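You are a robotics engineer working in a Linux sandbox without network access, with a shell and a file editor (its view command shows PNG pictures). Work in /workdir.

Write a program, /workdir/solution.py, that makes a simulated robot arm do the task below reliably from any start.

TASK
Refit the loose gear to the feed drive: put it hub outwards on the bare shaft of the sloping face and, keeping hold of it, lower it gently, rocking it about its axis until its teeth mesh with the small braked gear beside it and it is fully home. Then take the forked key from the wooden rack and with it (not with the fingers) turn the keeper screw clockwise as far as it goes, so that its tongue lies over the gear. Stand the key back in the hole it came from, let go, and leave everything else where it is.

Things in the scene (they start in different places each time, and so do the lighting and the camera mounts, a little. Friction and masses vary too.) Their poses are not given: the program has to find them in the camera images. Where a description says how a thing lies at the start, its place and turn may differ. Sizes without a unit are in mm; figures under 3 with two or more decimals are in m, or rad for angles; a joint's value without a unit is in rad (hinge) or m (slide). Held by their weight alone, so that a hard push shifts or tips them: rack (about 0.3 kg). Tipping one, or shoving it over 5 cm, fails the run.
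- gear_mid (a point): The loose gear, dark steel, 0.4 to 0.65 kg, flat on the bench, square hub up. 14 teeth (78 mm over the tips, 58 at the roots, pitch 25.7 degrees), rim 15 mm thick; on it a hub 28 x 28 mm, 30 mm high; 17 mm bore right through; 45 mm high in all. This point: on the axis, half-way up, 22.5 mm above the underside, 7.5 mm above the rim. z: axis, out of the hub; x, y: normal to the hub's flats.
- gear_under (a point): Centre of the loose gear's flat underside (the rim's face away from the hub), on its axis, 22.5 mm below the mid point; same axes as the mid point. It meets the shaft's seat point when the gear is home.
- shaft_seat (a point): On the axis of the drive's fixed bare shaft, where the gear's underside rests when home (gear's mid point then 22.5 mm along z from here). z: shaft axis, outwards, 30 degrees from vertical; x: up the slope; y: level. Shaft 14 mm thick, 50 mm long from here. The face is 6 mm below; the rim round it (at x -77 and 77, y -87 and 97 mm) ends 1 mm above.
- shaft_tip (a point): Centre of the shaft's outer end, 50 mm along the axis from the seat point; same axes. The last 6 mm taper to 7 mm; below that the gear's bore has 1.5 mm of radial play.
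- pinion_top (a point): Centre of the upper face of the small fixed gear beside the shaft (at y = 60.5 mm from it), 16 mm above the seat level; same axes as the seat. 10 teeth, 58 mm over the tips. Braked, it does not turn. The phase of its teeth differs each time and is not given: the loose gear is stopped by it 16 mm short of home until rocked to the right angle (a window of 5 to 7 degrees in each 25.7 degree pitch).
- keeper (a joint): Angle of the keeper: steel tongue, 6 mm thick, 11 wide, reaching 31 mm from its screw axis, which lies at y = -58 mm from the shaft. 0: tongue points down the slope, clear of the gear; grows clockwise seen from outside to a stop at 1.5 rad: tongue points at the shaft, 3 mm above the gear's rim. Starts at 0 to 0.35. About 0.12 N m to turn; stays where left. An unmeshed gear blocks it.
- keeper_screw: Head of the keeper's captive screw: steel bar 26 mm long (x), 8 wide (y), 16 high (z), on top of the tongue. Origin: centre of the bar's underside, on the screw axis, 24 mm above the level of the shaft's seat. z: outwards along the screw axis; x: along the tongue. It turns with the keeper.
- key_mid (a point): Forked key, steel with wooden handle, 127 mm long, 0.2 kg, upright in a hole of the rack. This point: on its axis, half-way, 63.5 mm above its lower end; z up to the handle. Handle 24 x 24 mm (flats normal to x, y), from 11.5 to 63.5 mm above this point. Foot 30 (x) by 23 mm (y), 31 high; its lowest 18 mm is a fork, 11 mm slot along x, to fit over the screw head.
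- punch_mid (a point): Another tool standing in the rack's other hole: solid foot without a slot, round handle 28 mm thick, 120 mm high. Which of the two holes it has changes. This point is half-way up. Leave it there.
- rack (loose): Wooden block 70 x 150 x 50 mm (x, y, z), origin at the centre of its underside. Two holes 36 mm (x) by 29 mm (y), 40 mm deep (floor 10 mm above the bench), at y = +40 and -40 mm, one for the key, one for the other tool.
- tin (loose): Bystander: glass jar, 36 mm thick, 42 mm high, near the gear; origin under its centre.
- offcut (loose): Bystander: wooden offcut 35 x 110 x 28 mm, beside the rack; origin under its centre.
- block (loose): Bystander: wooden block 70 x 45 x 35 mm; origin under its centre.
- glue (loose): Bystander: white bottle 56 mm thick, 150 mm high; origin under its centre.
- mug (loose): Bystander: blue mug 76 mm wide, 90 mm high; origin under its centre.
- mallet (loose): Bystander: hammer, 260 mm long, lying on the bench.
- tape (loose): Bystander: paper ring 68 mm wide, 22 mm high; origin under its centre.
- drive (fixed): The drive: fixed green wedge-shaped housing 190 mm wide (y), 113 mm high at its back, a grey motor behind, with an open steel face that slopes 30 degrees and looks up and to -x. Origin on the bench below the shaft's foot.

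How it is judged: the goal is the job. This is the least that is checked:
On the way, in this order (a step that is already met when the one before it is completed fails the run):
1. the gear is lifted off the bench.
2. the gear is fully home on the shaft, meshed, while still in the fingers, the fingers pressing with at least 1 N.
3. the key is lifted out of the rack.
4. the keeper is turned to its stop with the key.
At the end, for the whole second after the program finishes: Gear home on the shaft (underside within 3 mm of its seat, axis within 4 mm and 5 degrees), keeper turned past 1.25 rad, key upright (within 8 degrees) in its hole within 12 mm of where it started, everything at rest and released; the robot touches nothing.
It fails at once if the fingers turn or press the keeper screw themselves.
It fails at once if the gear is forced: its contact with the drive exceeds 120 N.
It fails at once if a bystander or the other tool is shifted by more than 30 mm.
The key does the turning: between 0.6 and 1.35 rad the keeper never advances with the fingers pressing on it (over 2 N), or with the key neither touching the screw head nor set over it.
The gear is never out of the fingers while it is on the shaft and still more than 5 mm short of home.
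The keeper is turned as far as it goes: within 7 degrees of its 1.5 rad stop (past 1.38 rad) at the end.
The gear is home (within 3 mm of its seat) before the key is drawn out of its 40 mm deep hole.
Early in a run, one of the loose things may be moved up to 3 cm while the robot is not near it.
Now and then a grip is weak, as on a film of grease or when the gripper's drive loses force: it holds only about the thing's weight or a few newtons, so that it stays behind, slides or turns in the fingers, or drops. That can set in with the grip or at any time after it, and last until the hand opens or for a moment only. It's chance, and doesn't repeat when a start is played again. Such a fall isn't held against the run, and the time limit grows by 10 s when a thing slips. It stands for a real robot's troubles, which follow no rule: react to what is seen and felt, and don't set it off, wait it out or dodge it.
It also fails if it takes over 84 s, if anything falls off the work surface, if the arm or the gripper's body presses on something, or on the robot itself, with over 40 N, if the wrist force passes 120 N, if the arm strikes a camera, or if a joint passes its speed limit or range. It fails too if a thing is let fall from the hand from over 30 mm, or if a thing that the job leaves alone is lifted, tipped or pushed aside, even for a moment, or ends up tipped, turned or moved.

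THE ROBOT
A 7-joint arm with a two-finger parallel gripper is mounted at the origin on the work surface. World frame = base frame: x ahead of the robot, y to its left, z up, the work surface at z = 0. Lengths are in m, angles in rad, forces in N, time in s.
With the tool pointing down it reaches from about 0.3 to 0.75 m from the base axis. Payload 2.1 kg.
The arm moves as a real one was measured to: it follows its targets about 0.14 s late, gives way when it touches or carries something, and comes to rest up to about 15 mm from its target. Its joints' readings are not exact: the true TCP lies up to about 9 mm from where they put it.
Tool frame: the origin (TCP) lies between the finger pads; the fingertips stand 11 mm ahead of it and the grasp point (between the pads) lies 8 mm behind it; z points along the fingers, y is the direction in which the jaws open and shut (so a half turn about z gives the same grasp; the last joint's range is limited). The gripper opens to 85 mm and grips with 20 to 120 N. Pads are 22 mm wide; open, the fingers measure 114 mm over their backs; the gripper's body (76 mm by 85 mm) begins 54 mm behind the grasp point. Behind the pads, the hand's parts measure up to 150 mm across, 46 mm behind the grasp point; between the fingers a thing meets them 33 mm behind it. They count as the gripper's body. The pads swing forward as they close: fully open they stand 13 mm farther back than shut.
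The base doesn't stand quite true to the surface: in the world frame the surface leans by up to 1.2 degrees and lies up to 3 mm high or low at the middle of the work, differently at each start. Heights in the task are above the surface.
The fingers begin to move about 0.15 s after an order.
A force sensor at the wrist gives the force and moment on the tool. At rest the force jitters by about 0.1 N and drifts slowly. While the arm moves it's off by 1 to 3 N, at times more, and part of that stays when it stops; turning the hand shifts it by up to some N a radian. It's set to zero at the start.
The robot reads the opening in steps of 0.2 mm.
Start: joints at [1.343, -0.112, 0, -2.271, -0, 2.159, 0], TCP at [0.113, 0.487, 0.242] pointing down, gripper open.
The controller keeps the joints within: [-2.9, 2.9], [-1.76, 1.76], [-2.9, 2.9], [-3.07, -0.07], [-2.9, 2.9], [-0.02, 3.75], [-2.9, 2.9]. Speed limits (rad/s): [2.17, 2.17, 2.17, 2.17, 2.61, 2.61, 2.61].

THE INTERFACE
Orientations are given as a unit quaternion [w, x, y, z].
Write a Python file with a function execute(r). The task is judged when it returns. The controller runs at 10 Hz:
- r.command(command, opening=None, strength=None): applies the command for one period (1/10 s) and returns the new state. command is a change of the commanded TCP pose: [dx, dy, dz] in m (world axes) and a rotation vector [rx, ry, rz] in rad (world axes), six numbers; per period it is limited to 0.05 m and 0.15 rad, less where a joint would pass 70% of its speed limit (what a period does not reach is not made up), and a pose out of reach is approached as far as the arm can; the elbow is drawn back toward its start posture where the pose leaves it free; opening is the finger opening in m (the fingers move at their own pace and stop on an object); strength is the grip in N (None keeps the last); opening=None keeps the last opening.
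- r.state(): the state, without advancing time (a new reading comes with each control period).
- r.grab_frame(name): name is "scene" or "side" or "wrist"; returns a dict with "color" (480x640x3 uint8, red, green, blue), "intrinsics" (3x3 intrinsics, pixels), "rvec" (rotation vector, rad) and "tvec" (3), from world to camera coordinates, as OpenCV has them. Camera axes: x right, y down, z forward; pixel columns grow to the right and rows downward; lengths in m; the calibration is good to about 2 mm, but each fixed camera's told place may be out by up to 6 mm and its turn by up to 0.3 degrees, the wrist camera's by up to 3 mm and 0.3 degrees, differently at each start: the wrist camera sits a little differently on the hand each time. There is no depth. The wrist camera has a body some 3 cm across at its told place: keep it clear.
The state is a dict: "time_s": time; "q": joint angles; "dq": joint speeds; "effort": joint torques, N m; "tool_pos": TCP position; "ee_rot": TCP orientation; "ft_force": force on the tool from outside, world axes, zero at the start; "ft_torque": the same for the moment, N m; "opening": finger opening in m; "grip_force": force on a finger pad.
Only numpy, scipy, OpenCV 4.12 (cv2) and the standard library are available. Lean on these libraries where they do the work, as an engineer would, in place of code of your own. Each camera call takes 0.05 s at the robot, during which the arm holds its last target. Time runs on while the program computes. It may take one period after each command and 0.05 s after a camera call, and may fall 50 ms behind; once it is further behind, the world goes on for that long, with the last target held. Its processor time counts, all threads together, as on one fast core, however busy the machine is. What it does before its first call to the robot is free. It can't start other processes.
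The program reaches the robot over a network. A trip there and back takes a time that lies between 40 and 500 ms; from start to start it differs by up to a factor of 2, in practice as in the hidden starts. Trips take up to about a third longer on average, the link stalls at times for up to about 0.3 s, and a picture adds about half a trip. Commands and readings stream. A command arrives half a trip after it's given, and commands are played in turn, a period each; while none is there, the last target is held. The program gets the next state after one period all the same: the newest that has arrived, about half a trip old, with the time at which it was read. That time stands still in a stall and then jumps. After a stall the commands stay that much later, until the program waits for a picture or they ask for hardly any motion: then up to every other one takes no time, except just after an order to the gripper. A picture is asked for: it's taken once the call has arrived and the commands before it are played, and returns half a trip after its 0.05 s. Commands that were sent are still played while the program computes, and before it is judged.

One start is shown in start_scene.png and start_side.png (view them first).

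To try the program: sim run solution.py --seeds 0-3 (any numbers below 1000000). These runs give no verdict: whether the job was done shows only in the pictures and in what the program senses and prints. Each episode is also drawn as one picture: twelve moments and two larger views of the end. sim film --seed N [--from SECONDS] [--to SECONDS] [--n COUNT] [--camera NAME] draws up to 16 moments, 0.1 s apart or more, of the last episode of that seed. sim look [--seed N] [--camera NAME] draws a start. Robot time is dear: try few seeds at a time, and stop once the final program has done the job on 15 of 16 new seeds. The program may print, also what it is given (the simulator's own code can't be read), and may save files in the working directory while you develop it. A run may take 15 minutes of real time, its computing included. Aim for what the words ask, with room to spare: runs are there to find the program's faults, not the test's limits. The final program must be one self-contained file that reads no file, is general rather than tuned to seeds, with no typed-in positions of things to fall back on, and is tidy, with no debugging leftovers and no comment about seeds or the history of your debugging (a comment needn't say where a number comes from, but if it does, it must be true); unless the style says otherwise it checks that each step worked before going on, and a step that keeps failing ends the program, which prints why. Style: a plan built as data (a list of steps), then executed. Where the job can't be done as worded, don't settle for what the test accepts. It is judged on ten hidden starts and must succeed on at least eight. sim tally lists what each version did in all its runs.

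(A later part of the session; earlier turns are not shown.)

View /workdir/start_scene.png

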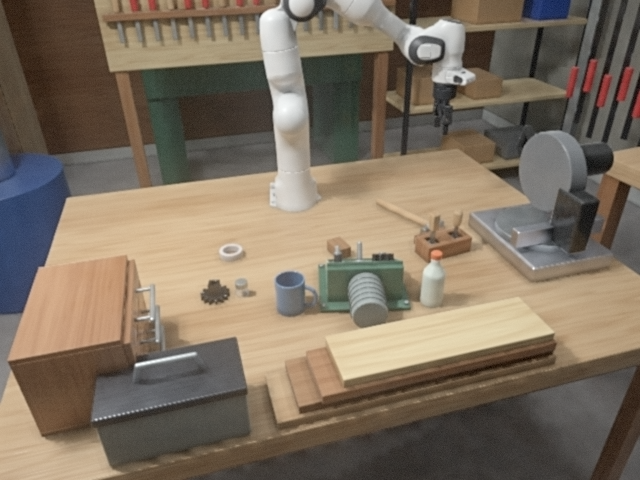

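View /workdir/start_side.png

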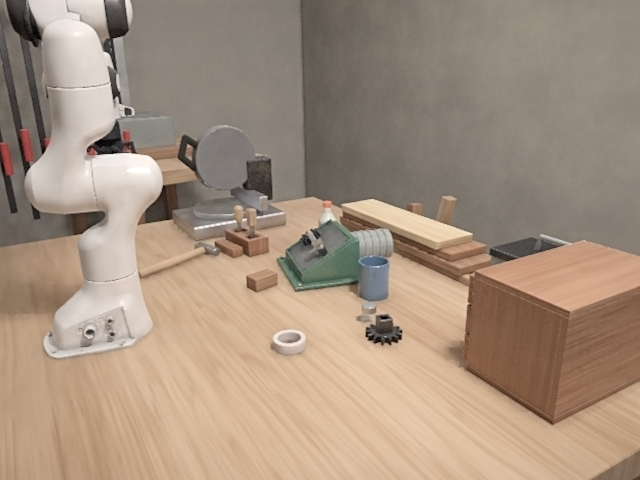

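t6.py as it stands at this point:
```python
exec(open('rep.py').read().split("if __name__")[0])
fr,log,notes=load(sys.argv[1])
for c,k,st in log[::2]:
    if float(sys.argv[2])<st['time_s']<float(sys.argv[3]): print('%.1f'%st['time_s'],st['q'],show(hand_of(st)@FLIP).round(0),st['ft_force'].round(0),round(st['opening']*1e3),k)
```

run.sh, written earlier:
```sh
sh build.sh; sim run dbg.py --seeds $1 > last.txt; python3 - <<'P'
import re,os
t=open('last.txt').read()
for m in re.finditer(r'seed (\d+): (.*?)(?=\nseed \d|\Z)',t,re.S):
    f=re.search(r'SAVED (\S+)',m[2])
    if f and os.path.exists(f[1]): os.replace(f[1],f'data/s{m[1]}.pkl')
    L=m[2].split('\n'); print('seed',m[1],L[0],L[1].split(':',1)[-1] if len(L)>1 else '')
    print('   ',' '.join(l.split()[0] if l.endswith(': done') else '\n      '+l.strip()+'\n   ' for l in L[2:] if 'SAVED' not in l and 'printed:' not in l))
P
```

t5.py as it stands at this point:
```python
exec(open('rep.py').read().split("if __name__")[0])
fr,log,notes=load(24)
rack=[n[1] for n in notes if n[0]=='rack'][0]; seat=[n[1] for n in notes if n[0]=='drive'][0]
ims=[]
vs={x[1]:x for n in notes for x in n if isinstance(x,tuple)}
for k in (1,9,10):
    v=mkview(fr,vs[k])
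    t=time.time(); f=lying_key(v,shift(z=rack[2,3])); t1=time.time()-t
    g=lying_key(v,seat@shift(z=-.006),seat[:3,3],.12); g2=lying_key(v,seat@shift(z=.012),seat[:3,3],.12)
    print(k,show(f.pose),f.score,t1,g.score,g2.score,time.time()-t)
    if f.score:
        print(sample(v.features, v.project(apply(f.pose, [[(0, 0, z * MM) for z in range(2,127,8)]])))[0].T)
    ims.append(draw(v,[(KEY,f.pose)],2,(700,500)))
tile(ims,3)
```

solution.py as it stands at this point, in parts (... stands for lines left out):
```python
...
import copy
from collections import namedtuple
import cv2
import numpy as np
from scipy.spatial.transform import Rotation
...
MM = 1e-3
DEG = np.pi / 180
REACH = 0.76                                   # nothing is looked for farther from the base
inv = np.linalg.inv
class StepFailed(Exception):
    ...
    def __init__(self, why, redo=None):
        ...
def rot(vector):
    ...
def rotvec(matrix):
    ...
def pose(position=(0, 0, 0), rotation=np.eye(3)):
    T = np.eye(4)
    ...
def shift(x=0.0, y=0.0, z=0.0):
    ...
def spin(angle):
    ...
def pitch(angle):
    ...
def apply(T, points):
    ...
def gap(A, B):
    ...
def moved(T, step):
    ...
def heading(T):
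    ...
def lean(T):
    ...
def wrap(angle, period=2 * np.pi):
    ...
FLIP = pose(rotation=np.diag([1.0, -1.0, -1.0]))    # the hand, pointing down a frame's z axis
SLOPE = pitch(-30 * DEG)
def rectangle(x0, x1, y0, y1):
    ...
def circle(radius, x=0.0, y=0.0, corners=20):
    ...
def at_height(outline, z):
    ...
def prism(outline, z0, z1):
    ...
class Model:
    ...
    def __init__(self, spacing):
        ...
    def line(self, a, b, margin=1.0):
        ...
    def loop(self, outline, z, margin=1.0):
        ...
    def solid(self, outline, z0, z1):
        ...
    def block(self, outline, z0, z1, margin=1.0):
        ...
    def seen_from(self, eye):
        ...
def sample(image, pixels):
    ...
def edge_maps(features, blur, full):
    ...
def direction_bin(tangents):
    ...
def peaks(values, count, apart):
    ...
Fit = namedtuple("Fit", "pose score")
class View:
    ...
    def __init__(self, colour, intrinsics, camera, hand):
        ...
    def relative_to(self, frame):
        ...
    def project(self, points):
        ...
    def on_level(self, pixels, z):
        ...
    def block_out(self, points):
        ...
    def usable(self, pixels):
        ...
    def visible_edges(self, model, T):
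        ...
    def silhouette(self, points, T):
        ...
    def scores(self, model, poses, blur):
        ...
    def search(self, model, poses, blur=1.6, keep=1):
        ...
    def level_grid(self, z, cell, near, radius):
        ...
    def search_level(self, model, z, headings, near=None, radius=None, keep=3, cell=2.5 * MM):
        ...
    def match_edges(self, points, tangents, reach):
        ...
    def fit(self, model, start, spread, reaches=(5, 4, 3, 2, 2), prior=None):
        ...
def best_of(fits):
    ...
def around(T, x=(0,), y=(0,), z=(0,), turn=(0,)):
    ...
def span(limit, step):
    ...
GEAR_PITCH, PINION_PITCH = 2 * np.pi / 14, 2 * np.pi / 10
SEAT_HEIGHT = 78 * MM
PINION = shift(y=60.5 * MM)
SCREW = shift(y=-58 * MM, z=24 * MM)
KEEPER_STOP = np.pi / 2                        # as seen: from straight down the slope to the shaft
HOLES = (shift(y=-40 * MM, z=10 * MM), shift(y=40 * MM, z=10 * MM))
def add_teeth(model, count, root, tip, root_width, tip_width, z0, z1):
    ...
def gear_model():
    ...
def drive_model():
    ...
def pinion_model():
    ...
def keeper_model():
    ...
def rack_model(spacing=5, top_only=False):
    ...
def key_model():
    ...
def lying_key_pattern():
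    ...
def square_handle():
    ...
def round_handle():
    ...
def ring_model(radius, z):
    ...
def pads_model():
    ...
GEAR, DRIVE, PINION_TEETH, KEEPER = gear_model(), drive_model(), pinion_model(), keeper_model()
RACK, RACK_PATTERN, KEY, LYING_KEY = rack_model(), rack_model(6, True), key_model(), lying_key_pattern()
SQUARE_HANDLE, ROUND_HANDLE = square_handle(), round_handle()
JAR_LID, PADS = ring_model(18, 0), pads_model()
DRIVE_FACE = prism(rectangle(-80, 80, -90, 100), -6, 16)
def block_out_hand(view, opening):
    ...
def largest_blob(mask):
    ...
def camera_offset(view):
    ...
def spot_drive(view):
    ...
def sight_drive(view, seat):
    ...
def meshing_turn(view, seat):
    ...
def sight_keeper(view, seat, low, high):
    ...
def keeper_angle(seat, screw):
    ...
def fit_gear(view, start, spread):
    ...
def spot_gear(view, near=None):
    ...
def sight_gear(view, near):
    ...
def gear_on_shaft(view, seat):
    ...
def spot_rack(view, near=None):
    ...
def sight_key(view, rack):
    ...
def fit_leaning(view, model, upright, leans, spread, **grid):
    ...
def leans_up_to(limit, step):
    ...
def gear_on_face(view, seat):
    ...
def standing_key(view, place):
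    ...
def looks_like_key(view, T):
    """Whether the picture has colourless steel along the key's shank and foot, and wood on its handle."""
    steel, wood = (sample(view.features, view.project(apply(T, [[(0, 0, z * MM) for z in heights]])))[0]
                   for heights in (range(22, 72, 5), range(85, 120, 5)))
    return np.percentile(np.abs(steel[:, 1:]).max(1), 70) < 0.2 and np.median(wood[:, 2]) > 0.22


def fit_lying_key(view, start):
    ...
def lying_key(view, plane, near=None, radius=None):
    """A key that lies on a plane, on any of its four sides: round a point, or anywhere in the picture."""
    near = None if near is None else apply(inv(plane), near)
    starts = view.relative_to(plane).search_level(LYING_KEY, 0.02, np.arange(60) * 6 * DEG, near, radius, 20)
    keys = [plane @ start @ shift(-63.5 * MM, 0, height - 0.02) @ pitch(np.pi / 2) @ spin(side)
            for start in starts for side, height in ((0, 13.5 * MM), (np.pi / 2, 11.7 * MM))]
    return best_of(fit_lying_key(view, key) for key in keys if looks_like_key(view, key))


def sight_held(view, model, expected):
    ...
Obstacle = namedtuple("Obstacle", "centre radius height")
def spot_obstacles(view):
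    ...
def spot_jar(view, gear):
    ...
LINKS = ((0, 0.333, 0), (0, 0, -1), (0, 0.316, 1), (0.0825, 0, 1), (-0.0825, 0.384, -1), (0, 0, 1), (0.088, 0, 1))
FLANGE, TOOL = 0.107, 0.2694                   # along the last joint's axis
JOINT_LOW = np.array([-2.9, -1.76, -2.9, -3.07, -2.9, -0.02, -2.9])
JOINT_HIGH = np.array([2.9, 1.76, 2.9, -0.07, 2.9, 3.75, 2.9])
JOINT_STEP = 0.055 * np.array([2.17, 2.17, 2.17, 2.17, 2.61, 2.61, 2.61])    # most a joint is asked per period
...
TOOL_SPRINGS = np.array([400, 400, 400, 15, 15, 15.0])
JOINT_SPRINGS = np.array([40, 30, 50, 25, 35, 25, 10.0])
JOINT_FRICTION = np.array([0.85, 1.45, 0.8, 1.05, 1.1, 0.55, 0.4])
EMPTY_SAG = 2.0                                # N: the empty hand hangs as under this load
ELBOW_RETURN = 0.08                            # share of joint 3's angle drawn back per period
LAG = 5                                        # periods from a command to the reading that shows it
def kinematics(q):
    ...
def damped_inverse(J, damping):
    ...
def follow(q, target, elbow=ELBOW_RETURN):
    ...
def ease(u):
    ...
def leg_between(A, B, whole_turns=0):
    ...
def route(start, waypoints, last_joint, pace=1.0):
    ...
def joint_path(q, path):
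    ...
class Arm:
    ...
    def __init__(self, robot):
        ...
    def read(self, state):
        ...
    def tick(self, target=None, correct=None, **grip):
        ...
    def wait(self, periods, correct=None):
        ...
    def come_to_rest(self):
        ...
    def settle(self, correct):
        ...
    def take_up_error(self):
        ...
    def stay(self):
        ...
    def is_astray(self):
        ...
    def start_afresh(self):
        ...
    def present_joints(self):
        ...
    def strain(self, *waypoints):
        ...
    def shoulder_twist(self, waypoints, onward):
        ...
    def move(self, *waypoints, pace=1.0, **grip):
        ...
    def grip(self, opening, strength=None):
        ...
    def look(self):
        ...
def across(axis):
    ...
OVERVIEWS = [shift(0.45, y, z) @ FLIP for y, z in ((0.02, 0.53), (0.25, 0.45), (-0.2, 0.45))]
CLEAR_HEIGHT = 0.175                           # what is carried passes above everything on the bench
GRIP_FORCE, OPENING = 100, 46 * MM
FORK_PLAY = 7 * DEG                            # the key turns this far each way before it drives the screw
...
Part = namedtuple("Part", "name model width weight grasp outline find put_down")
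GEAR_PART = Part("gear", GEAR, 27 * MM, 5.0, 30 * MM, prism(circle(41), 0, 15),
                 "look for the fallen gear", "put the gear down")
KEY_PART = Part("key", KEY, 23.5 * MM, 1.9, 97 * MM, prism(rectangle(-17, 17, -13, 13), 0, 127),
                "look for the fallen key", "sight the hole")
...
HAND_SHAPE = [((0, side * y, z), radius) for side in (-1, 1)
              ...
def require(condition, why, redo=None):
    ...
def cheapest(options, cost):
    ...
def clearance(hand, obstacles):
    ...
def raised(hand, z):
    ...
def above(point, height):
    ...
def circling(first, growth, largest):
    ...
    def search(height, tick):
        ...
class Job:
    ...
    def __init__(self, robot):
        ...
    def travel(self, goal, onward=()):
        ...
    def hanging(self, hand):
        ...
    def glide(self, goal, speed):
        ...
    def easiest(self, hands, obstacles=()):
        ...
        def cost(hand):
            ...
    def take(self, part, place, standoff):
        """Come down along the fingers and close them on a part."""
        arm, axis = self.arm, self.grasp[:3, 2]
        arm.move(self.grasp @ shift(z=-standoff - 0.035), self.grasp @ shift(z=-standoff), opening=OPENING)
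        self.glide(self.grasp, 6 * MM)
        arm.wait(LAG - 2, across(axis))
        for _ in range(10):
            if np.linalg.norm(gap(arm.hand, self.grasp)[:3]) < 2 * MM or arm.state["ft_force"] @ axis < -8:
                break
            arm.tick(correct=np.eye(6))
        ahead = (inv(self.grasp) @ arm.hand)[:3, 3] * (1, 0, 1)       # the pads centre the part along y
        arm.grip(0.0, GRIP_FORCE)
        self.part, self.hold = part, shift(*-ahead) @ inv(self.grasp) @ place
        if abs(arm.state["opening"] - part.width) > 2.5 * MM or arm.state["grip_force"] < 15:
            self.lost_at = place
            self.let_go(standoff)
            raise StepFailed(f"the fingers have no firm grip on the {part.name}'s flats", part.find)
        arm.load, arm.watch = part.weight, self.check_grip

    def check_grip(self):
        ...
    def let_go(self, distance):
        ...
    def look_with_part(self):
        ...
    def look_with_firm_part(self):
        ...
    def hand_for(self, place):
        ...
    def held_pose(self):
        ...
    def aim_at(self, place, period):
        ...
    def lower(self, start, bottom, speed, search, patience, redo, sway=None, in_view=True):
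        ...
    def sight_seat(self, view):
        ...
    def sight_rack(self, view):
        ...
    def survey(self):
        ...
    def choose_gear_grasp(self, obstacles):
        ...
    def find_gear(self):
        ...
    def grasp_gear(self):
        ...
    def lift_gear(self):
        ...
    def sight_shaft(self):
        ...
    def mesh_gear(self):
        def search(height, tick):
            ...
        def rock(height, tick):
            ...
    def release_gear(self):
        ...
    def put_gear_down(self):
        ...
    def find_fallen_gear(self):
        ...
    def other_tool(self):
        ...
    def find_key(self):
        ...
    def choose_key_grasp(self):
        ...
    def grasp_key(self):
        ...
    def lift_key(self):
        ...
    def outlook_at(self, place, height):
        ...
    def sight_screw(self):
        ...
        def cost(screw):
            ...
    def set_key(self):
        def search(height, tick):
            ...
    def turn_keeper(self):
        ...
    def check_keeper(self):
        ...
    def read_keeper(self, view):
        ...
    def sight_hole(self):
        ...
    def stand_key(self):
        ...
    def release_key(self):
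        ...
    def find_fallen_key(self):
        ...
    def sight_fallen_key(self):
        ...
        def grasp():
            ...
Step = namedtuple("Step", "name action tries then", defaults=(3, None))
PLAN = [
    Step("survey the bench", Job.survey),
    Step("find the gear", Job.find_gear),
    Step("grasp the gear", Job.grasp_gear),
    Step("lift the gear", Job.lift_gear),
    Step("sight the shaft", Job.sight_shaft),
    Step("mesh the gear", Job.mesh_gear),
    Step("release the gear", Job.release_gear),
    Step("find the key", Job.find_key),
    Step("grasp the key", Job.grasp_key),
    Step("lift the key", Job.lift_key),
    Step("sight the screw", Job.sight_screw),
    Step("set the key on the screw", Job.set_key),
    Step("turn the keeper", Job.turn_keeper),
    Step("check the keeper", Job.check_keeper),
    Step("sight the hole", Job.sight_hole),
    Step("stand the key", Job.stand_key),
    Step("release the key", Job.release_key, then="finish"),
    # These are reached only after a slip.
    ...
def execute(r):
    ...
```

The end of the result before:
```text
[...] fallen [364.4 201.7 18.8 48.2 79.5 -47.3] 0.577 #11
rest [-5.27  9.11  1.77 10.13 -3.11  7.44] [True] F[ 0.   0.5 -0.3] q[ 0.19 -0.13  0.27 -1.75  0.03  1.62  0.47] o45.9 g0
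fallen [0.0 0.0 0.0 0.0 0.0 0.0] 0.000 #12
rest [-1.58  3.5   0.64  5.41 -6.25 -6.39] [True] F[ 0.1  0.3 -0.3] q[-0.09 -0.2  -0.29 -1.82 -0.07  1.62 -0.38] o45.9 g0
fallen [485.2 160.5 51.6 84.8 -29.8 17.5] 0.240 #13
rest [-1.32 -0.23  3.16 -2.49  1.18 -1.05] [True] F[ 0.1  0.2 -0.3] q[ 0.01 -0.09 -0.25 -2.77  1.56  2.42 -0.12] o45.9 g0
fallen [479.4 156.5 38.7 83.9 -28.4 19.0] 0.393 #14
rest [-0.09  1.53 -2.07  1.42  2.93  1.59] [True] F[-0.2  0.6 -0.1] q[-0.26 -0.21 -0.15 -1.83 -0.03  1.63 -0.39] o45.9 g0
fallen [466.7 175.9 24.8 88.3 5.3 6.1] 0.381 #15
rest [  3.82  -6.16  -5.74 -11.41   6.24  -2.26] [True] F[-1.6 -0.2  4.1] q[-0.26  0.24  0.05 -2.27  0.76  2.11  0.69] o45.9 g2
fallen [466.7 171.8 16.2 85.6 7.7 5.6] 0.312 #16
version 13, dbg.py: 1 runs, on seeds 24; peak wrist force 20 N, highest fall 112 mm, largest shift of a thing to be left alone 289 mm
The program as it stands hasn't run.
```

```bash
cd /workdir && python3 -c "
import cv2
m=cv2.imread('m.png'); print(m.shape); cv2.imwrite('m2.png',m[960:])"; python3 t6.py 24 43.4 48
```

View /workdir/m2.png

```text
(2880, 1920, 3)
43.8 [ 0.02  0.26 -0.12 -2.25  0.6   1.98  0.56] [436.  72. 100.  19.  35. -58.] [ 0.  0. -0.] 46 {}
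44.0 [-0.01  0.26 -0.1  -2.26  0.63  1.99  0.53] [438.  70.  99.  21.  35. -58.] [1. 1. 1.] 46 {}
44.2 [-0.03  0.26 -0.09 -2.27  0.65  2.01  0.51] [436.  70.  92.  22.  35. -59.] [ 1. -2.  0.] 46 {}
44.4 [-0.04  0.29 -0.05 -2.3   0.67  2.06  0.49] [428.  83.  72.  22.  35. -59.] [ 1.  1. -0.] 46 {}
44.6 [-0.04  0.3  -0.03 -2.3   0.68  2.08  0.49] [426.  88.  67.  22.  35. -58.] [-0.  0.  1.] 46 {}
44.8 [-0.05  0.3  -0.01 -2.32  0.69  2.1   0.49] [423.  92.  63.  22.  35. -58.] [-0.  1.  2.] 46 {}
45.0 [-0.05  0.31  0.01 -2.33  0.7   2.12  0.48] [418.  99.  56.  22.  35. -58.] [-3. -1.  5.] 46 {}
45.2 [-0.06  0.32  0.03 -2.34  0.72  2.14  0.48] [417. 106.  50.  22.  35. -58.] [-2. -1. 12.] 46 {}
45.4 [-0.07  0.32  0.05 -2.34  0.73  2.15  0.48] [416. 115.  50.  23.  35. -58.] [-0.  0. 13.] 46 {}
45.6 [-0.07  0.33  0.07 -2.34  0.74  2.17  0.48] [416. 121.  43.  23.  35. -58.] [ 1.  0. 13.] 46 {'opening': 0.0, 'strength': 100}
45.8 [-0.07  0.35  0.07 -2.34  0.74  2.18  0.48] [415. 118.  38.  23.  35. -59.] [ 0.  4. 12.] 46 {}
46.0 [-0.09  0.35  0.07 -2.34  0.73  2.17  0.48] [414. 115.  39.  22.  35. -59.] [-1.  3. 15.] 24 {}
46.2 [-0.1   0.35  0.08 -2.34  0.73  2.17  0.48] [415. 114.  39.  23.  35. -59.] [ 0.  2. 10.] 16 {}
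46.4 [-0.11  0.35  0.09 -2.34  0.72  2.17  0.48] [415. 114.  39.  23.  35. -58.] [ 0.  2. 10.] 15 {}
46.6 [-0.12  0.35  0.1  -2.34  0.72  2.17  0.48] [415. 114.  39.  23.  35. -58.] [ 0.  2. 10.] 15 {}
46.8 [-0.13  0.35  0.11 -2.34  0.71  2.18  0.48] [415. 112.  39.  23.  35. -58.] [ 0.  1. -0.] 24 {}
47.0 [-0.14  0.35  0.11 -2.34  0.71  2.18  0.48] [415. 107.  37.  23.  35. -59.] [ 1.  0. -0.] 46 {}
47.2 [-0.15  0.35  0.12 -2.34  0.71  2.18  0.48] [415. 107.  37.  23.  35. -59.] [ 0.  0. -0.] 46 {}
47.4 [-0.15  0.35  0.12 -2.34  0.7   2.18  0.48] [416. 107.  38.  23.  35. -59.] [ 0.  1. -1.] 46 {}
47.6 [-0.17  0.35  0.12 -2.31  0.67  2.15  0.5 ] [420. 100.  45.  22.  36. -58.] [ 0.  1. -1.] 46 {}
47.8 [-0.2   0.33  0.11 -2.3   0.63  2.08  0.52] [418.  86.  59.  21.  37. -58.] [-5.  0. -3.] 46 {}
```

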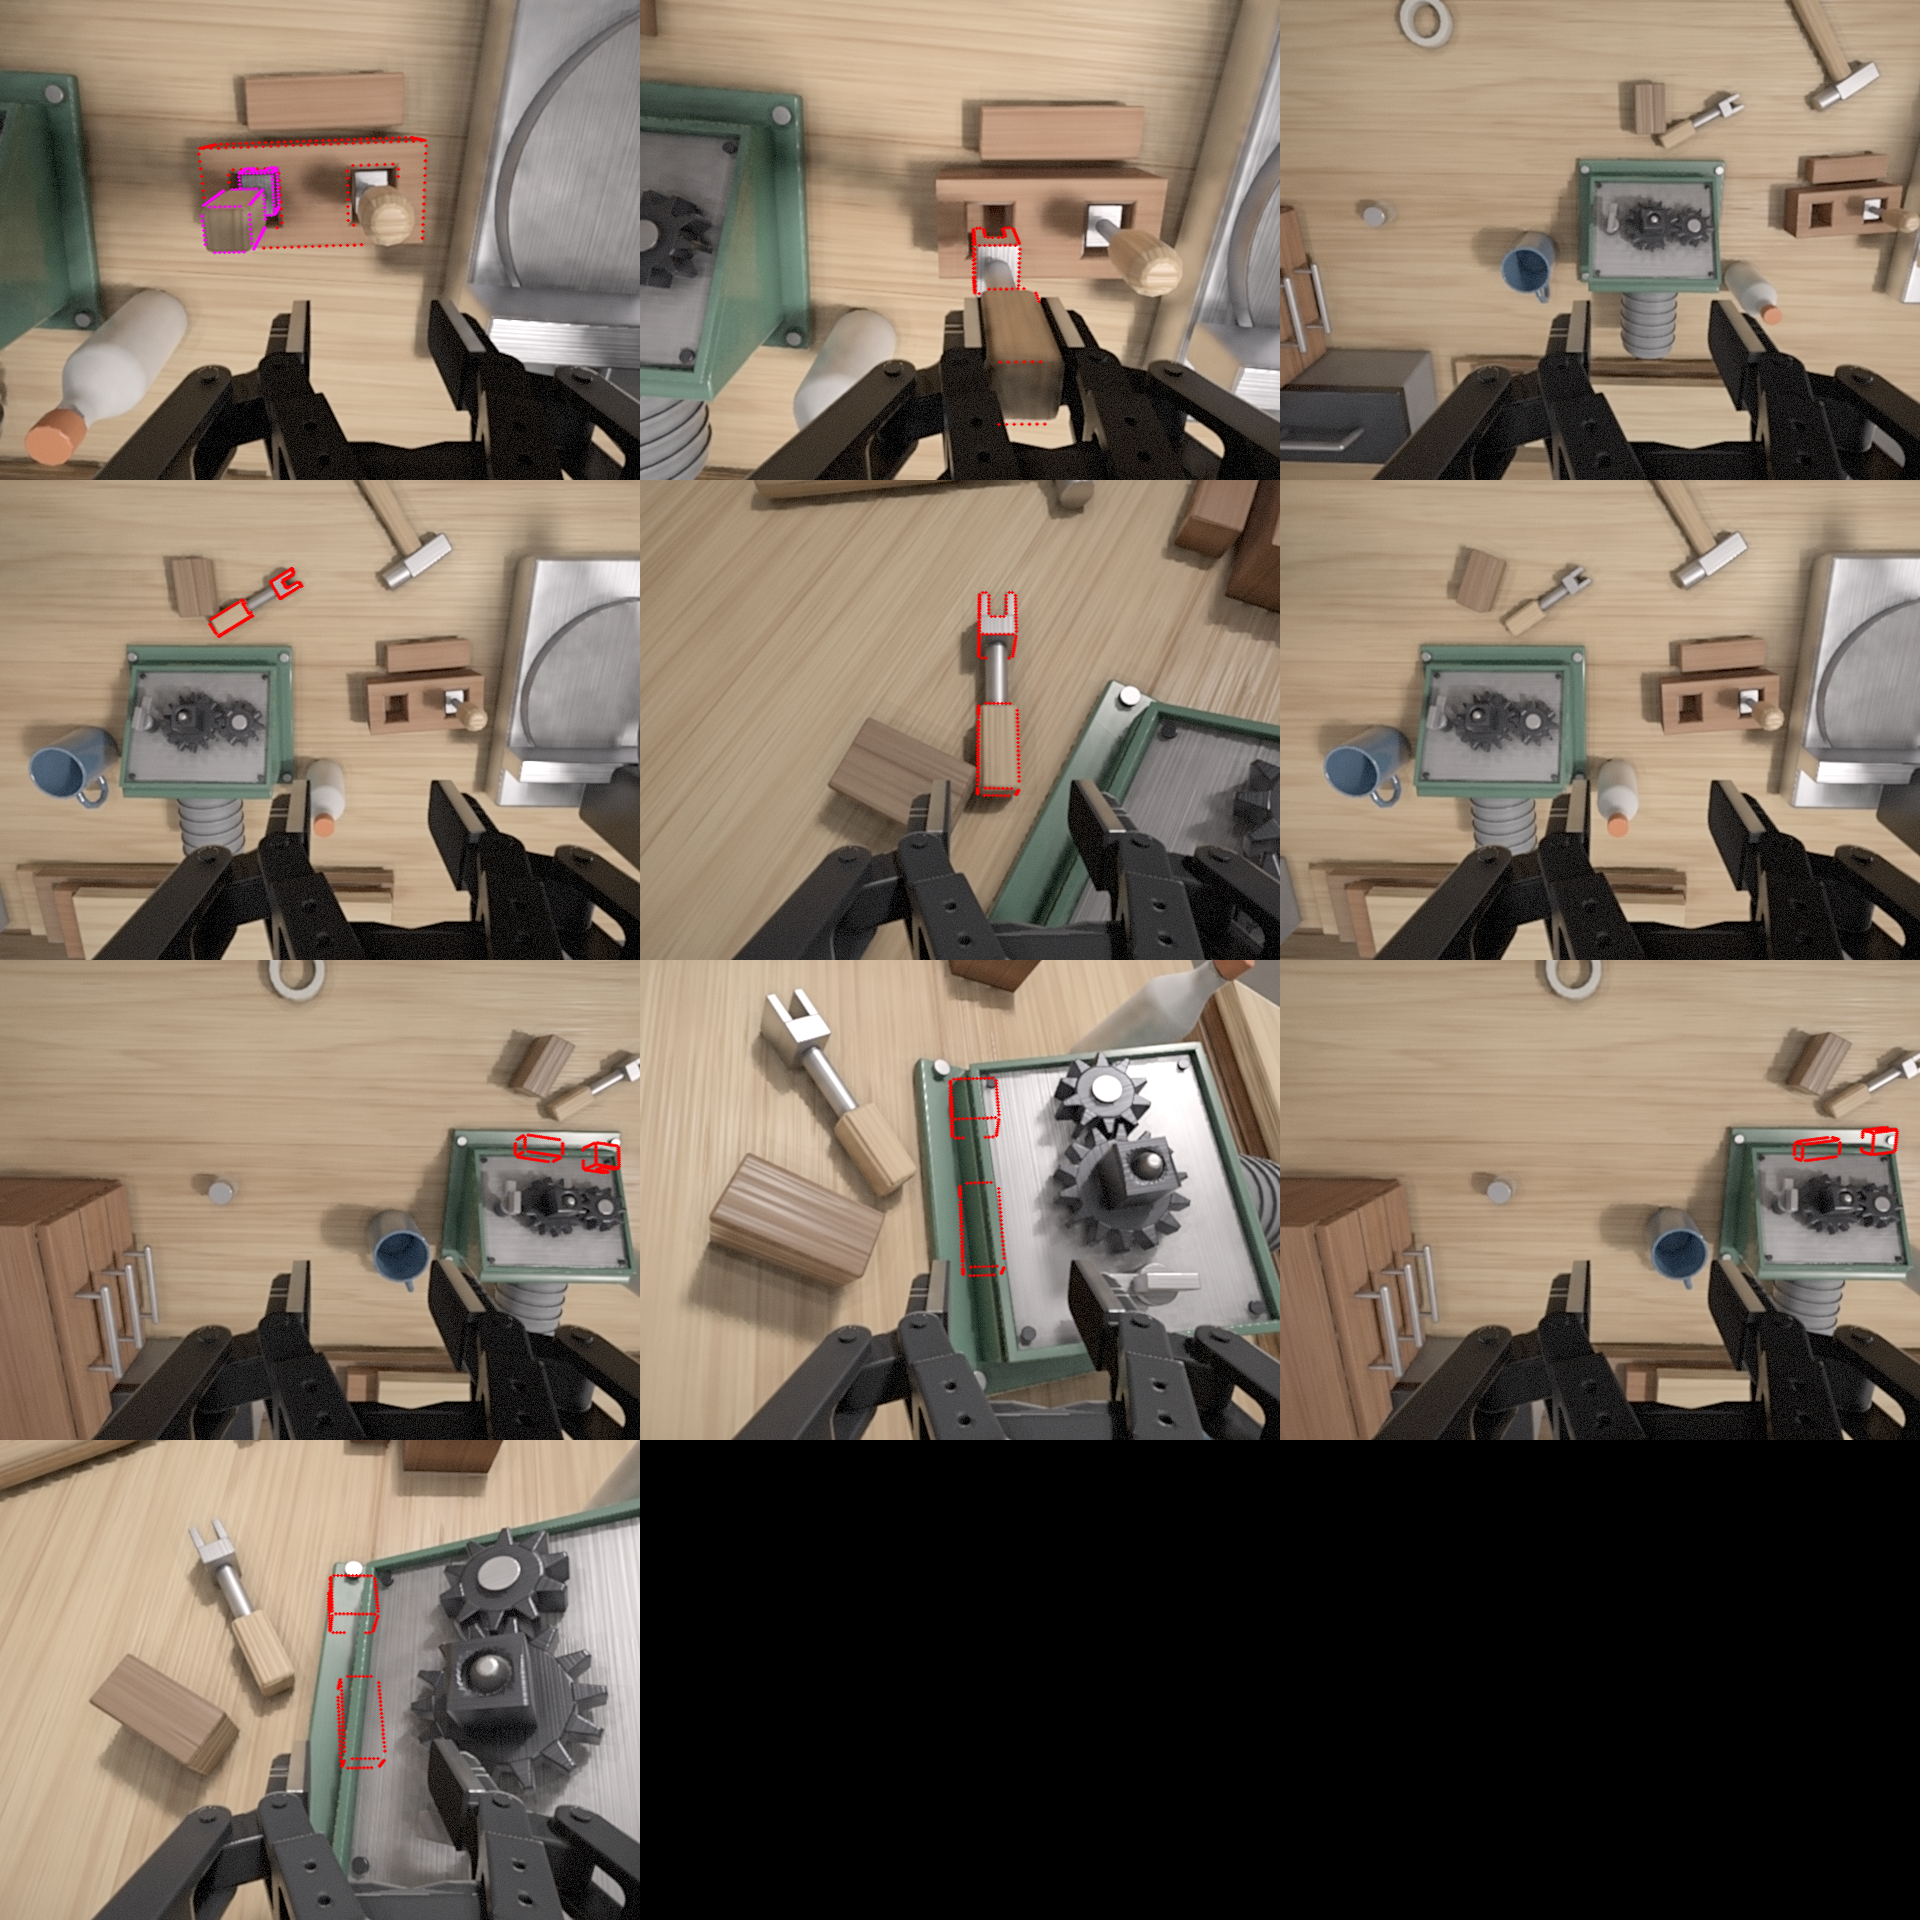

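```bash
cd /workdir && cp data/s24.pkl data/s924.pkl; cat > t5.py <<'P'
exec(open('rep.py').read().split("if __name__")[0])
fr,log,notes=load(924)
rack=[n[1] for n in notes if n[0]=='rack'][0]; seat=[n[1] for n in notes if n[0]=='drive'][0]
vs={x[1]:x for n in notes for x in n if isinstance(x,tuple)}
plane=shift(z=rack[2,3])
for k in (9,10,12):
    v=mkview(fr,vs[k])
    starts = v.relative_to(plane).search_level(LYING_KEY, 0.02, np.arange(60) * 6 * DEG, None, None, 40)
    for i,s in enumerate(starts):
        if np.hypot(s[0,3]-.39,s[1,3]-.15)<.03:
            T=plane @ s @ shift(-63.5 * MM, 0, .0135 - 0.02) @ pitch(np.pi / 2)
            print(k,i,show(s),looks_like_key(v,T)); print(sample(v.features, v.project(apply(T, [[(0, 0, z * MM) for z in range(22,127,8)]])))[0].T[1:])
P
python3 t5.py
```

```text
9 27 [395.69 148.94  20.     0.     0.   -60.  ] True
[[0.06 0.09 0.07 0.07 0.08 0.08 0.09 0.26 0.28 0.29 0.28 0.28 0.28 0.31]
 [0.   0.03 0.02 0.04 0.03 0.03 0.05 0.31 0.38 0.38 0.37 0.38 0.37 0.39]]
10 9 [394.41 152.66  20.     0.     0.   -60.  ] True
[[0.07 0.06 0.08 0.09 0.08 0.09 0.1  0.27 0.3  0.3  0.3  0.29 0.29 0.28]
 [0.02 0.01 0.03 0.04 0.04 0.04 0.05 0.3  0.4  0.4  0.4  0.4  0.41 0.38]]
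12 36 [395.73 149.83  20.     0.     0.   -60.  ] True
[[0.07 0.07 0.13 0.11 0.1  0.1  0.1  0.27 0.3  0.3  0.3  0.3  0.3  0.3 ]
 [0.01 0.02 0.08 0.06 0.05 0.05 0.05 0.33 0.4  0.39 0.4  0.4  0.4  0.4 ]]
```

```bash
cd /workdir && python3 - <<'P'
exec(open('ed.py').read())
sub(c,"np.median(wood[:, 2]) > 0.22","np.median(wood[:, 1:], 0).min() > 0.16")
sub(c,"near, radius, 20)","near, radius, 200)")
sub(c,"    return best_of(fit_lying_key(view, key) for key in keys if looks_like_key(view, key))","    return best_of(fit_lying_key(view, key) for key in [key for key in keys if looks_like_key(view, key)][:12])")
between(e,"        self.glide(self.grasp, 6 * MM)\n","        ahead =",'''        self.glide(self.grasp, 6 * MM)
        arm.wait(LAG - 2, across(axis))
        for _ in range(10):
            if np.linalg.norm(gap(arm.hand, self.grasp)[:3]) < 2 * MM or arm.state["ft_force"] @ axis < -8:
                break
            arm.tick(correct=np.eye(6))
        if gap(arm.hand, self.grasp)[:3] @ axis > 12 * MM:
            self.lost_at = place
            self.let_go(standoff)
            raise StepFailed(f"something is in the fingers' way at the {part.name}", part.find)
''')
P
cat > t5.py <<'P'
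exec(open('rep.py').read().split("if __name__")[0])
fr,log,notes=load(924)
rack=[n[1] for n in notes if n[0]=='rack'][0]; seat=[n[1] for n in notes if n[0]=='drive'][0]
vs={x[1]:x for n in notes for x in n if isinstance(x,tuple)}
for k in (1,9,10,12,13,15):
    v=mkview(fr,vs[k])
    t=time.time(); f=lying_key(v,shift(z=rack[2,3])); t1=time.time()-t
    g=lying_key(v,seat@shift(z=-.006),seat[:3,3],.12); g2=lying_key(v,seat@shift(z=.012),seat[:3,3],.12)
    print(k,show(f.pose),f.score,t1,g.score,g2.score,time.time()-t)
P
python3 t5.py; DROPS='[["sight the screw",6]]' sh run.sh 21; python3 rep.py 21 | tail -22;  sim tally | tail -2
```

```text
1 [0. 0. 0. 0. 0. 0.] 0.0 0.5347654819488525 0.0 0.19444181952520506 0.8992342948913574
9 [363.83 202.81  23.53  48.95  82.16 -46.96] 0.4583137397317386 0.47302961349487305 0.0 0.20356614970810327 0.8847644329071045
10 [362.75 204.74  24.8   44.92  79.34 -48.09] 0.4526674566129801 0.45650410652160645 0.3507195156955161 0.24692014152268182 0.8671038150787354
12 [358.41 200.51  22.58  43.35  83.53 -44.11] 0.4613263241542702 0.4101550579071045 0.2529926424520455 0.24946108484188087 0.8089957237243652
13 [359.95 193.58  23.35  90.3   26.45  25.58] 0.4006824266407568 0.3272089958190918 0.2885319008631589 0.4849422451708105 0.8173556327819824
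15 [360.73 192.9   22.81  45.9   83.06 -44.17] 0.47030346594460687 0.48917722702026367 0.2822590212258574 0.29287432844950073 1.0101590156555176
seed 21 ran (60.75 s, 4.65 s of it while the program computed)  {'wrist_N': 12.56, 'joint_speed': 0.54}
    3.6 6.7 9.6 
      11.5 s  lift the gear: the gear has slipped in the fingers
    16.4 17.6 21.4 23.0 26.1 32.5 34.5 37.7 40.3 42.2 
      0.0 s HARNESS drop in sight the screw
    
      45.3 s  sight the screw: the key slipped out of the fingers
    
      47.7 s  look for the fallen key: done
    
      50.9 s  sight the fallen key: cannot make out the key
    
      53.4 s  look for the fallen key: cannot see the key
    
      55.7 s  look for the fallen key: done
    
      59.3 s  sight the fallen key: cannot make out the key
    
      giving up: the step 'sight the fallen key' keeps failing
   
gear [465.8 407.2 -0.3 -0.2 0.8 34.9] 0.429 #5
hold gear [1.8 0.2 -30.2 0.1 -0.4 -0.2] [-0.5 -0.0 -29.2 0.0 -0.0 -0.0] 0.539 #6
rest [ 2.4  -2.    3.97 -2.25 -8.79 -4.41] [True, False, False] F[-0.  -0.  -6.2] q[ 0.3   0.06 -0.29 -2.39 -0.63  2.89  0.91] o26.3 g100
hold gear [2.2 0.3 -30.5 0.3 -0.8 -0.3] [1.8 0.2 -30.2 0.1 -0.4 -0.2] 0.538 #7
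drive [618.6 4.2 83.0 -5.0 -29.4 -17.9] 0.570 #7
hold gear [1.9 0.3 -30.6 0.3 -0.5 -0.6] [2.2 0.3 -30.5 0.3 -0.8 -0.3] 0.433 #8
drive [618.3 4.2 82.8 -5.0 -29.3 -17.9] 0.563 #9
home [-1.2 0.0 -2.5 1.4 -0.5 162.0] 0.486 #9
rest [-1.73  2.79 -1.71 -5.82  5.78 16.47] [True] F[-0.2 -0.4  0.2] q[-0.29  0.16 -0.4  -2.06  0.09  2.2  -0.52] o45.9 g0
rack [419.4 -380.0 8.4 -0.1 0.5 167.4] 0.533 #10
key [0.5 -40.2 10.0 0.1 -0.0 0.0] 0.316 0.414
hold key [0.9 -0.0 -97.5 0.5 -0.0 179.9] [0.5 0.0 -97.1 -0.0 -0.0 -180.0] 0.413 #11
rest [-4.37 -9.41 -1.07  9.52 12.68 18.47] [True] F[ 0.3 -0.2  0. ] q[-0.21 -0.27  0.23 -1.68  0.05  1.43  0.03] o45.9 g0
fallen [692.2 -1.5 131.9 -71.1 58.1 33.3] 0.244 #12
rest [ -0.88  -1.89   4.27  -3.68  18.13 -19.41] [True] F[-0.2  0.1  0.3] q[ 0.44  0.79  0.07 -1.23 -0.87  1.69 -0.32] o45.9 g0
fallen [685.6 -3.3 126.9 -67.6 57.8 37.2] 0.383 #13
rest [ 3.51  0.65 -7.13  6.82 -1.04 13.69] [True] F[ 0.5 -0.5 -0.3] q[ 0.25 -0.27 -0.16 -1.67 -0.05  1.4   0.1 ] o45.9 g0
fallen [554.2 127.2 31.2 48.9 44.9 67.3] 0.125 #14
rest [-2.98 -6.19  3.59  4.68 -6.92  6.44] [True] F[-0.4 -0.3  0.1] q[ 0.38 -0.11  0.13 -1.74  0.01  1.62  0.51] o45.9 g0
fallen [709.3 51.1 152.7 91.9 31.2 -58.8] 0.353 #15
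rest [ -0.04   3.69   1.13  -2.38 -35.27  -7.48] [True] F[ 0.6 -0.3 -0.1] q[ 0.03  0.15 -0.36 -2.22  1.37  2.37  0.34] o45.9 g0
fallen [714.9 46.6 150.2 92.8 30.2 -55.6] 0.345 #16
version 14, dbg.py: 1 runs, on seeds 21; peak wrist force 13 N, highest fall 98 mm, largest shift of a thing to be left alone 3 mm
The program as it stands hasn't run.
```

```bash
cd /workdir && python3 rep.py 21 | head -12; python3 t6.py 21 8 12;  python3 -c "
import cv2,numpy as np
m=cv2.imread('m.png'); print(m.shape); cv2.imwrite('m2.png',np.vstack([m[:960],m[1440:]]))"
```

View /workdir/m2.png

```text
survey seat [621.2 7.0 80.4 -4.9 -29.5 -18.1] 0.502 #1
survey rack [420.5 -375.0 2.1 0.4 0.3 167.8] 0.547 #1
survey gear [471.4 413.0 -5.2 0.2 0.5 8.4] 0.518 #1
rest [-1.39 -0.87  4.33 -0.54  0.86  0.69] [True] F[ 0.4 -0.1 -0.1] q[ 0.65  0.41  0.07 -1.83 -0.03  2.24  0.37] o85.5 g0
gear [468.3 407.5 -1.0 0.2 1.6 34.1] 0.435 #2
hold gear [-0.9 -0.6 -30.3 0.1 -0.0 -3.9] [1.0 -0.0 -30.5 0.0 -0.0 -0.0] 0.164 #3
rest [-1.5  -3.36 -2.4  -0.17 -5.85  0.08] [True] F[ 0.1 -0.  -6.3] q[ 0.66  0.48  0.05 -1.9  -0.01  2.35  0.12] o26.3 g100
hold gear [-0.8 -0.7 -30.4 0.1 0.0 -4.1] [1.0 -0.0 -30.5 0.0 -0.0 -0.0] 0.167 #4
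rest [-0.66 -1.1  -5.18  0.52  2.97 -3.16] [True] F[ 0.4 -0.1 -0.8] q[ 0.72  0.38 -0.01 -1.85  0.    2.24  0.35] o45.9 g0
gear [465.8 407.2 -0.3 -0.2 0.8 34.9] 0.429 #5
hold gear [1.8 0.2 -30.2 0.1 -0.4 -0.2] [-0.5 -0.0 -29.2 0.0 -0.0 -0.0] 0.539 #6
rest [ 2.4  -2.    3.97 -2.25 -8.79 -4.41] [True, False, False] F[-0.  -0.  -6.2] q[ 0.3   0.06 -0.29 -2.39 -0.63  2.89  0.91] o26.3 g100
8.1 [ 0.64  0.48  0.07 -1.92 -0.03  2.38  0.13] [472. 405.  75.  -0.   1.  34.] [ 1. -1. -1.] 46 {}
8.3 [ 0.64  0.5   0.07 -1.92 -0.03  2.4   0.13] [472. 405.  65.   0.   1.  34.] [ 1.  0. -0.] 46 {}
8.5 [ 0.64  0.52  0.07 -1.92 -0.03  2.42  0.13] [471. 406.  56.   0.   1.  34.] [ 0. -1.  0.] 46 {}
8.7 [ 0.64  0.54  0.07 -1.92 -0.03  2.44  0.13] [470. 406.  44.   0.   1.  34.] [ 1. -0. -0.] 46 {}
8.8 [ 0.64  0.56  0.07 -1.92 -0.03  2.45  0.13] [469. 406.  34.   0.   2.  34.] [ 0. -0. -0.] 46 {}
9.1 [ 0.65  0.57  0.07 -1.92 -0.03  2.46  0.13] [469. 407.  29.   0.   2.  34.] [-0.  0. -0.] 46 {}
9.3 [ 0.65  0.57  0.07 -1.91 -0.03  2.46  0.13] [470. 409.  31.   1.   2.  34.] [1. 0. 0.] 46 {}
9.5 [ 0.65  0.57  0.07 -1.91 -0.03  2.46  0.13] [470. 411.  31.   1.   2.  34.] [ 0. -0.  0.] 38 {}
9.6 [ 0.65  0.57  0.07 -1.9  -0.02  2.46  0.13] [471. 411.  31.   1.   1.  34.] [-0.  0.  2.] 26 {}
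9.8 [ 0.65  0.57  0.06 -1.9  -0.02  2.46  0.13] [471. 411.  31.   1.   1.  34.] [-0. -0.  2.] 26 {}
9.8 [ 0.65  0.57  0.06 -1.9  -0.02  2.46  0.13] [471. 411.  31.   1.   1.  34.] [-0. -0.  2.] 26 {}
10.3 [ 0.65  0.57  0.06 -1.9  -0.02  2.44  0.13] [470. 410.  35.   0.   2.  34.] [-0. -0. -6.] 26 {}
10.5 [ 0.66  0.55  0.06 -1.9  -0.02  2.42  0.13] [470. 410.  43.   0.   2.  34.] [-0. -0. -6.] 26 {}
10.7 [ 0.66  0.53  0.06 -1.9  -0.02  2.41  0.12] [470. 410.  53.   0.   2.  34.] [ 0.  0. -7.] 26 {}
10.8 [ 0.66  0.51  0.06 -1.9  -0.01  2.38  0.12] [471. 410.  67.   0.   2.  34.] [ 0.  0. -7.] 26 {}
11.1 [ 0.66  0.49  0.06 -1.9  -0.01  2.35  0.12] [472. 411.  82.   0.   2.  34.] [-0.  0. -6.] 26 {}
11.8 [ 0.66  0.48  0.05 -1.9  -0.01  2.35  0.12] [472. 411.  82.   0.   2.  34.] [ 0.  0. -6.] 26 {}
12.0 [ 0.66  0.48  0.05 -1.9  -0.01  2.35  0.12] [472. 411.  82.   0.   2.  34.] [ 0.  0. -6.] 26 {}
(2880, 1920, 3)
```

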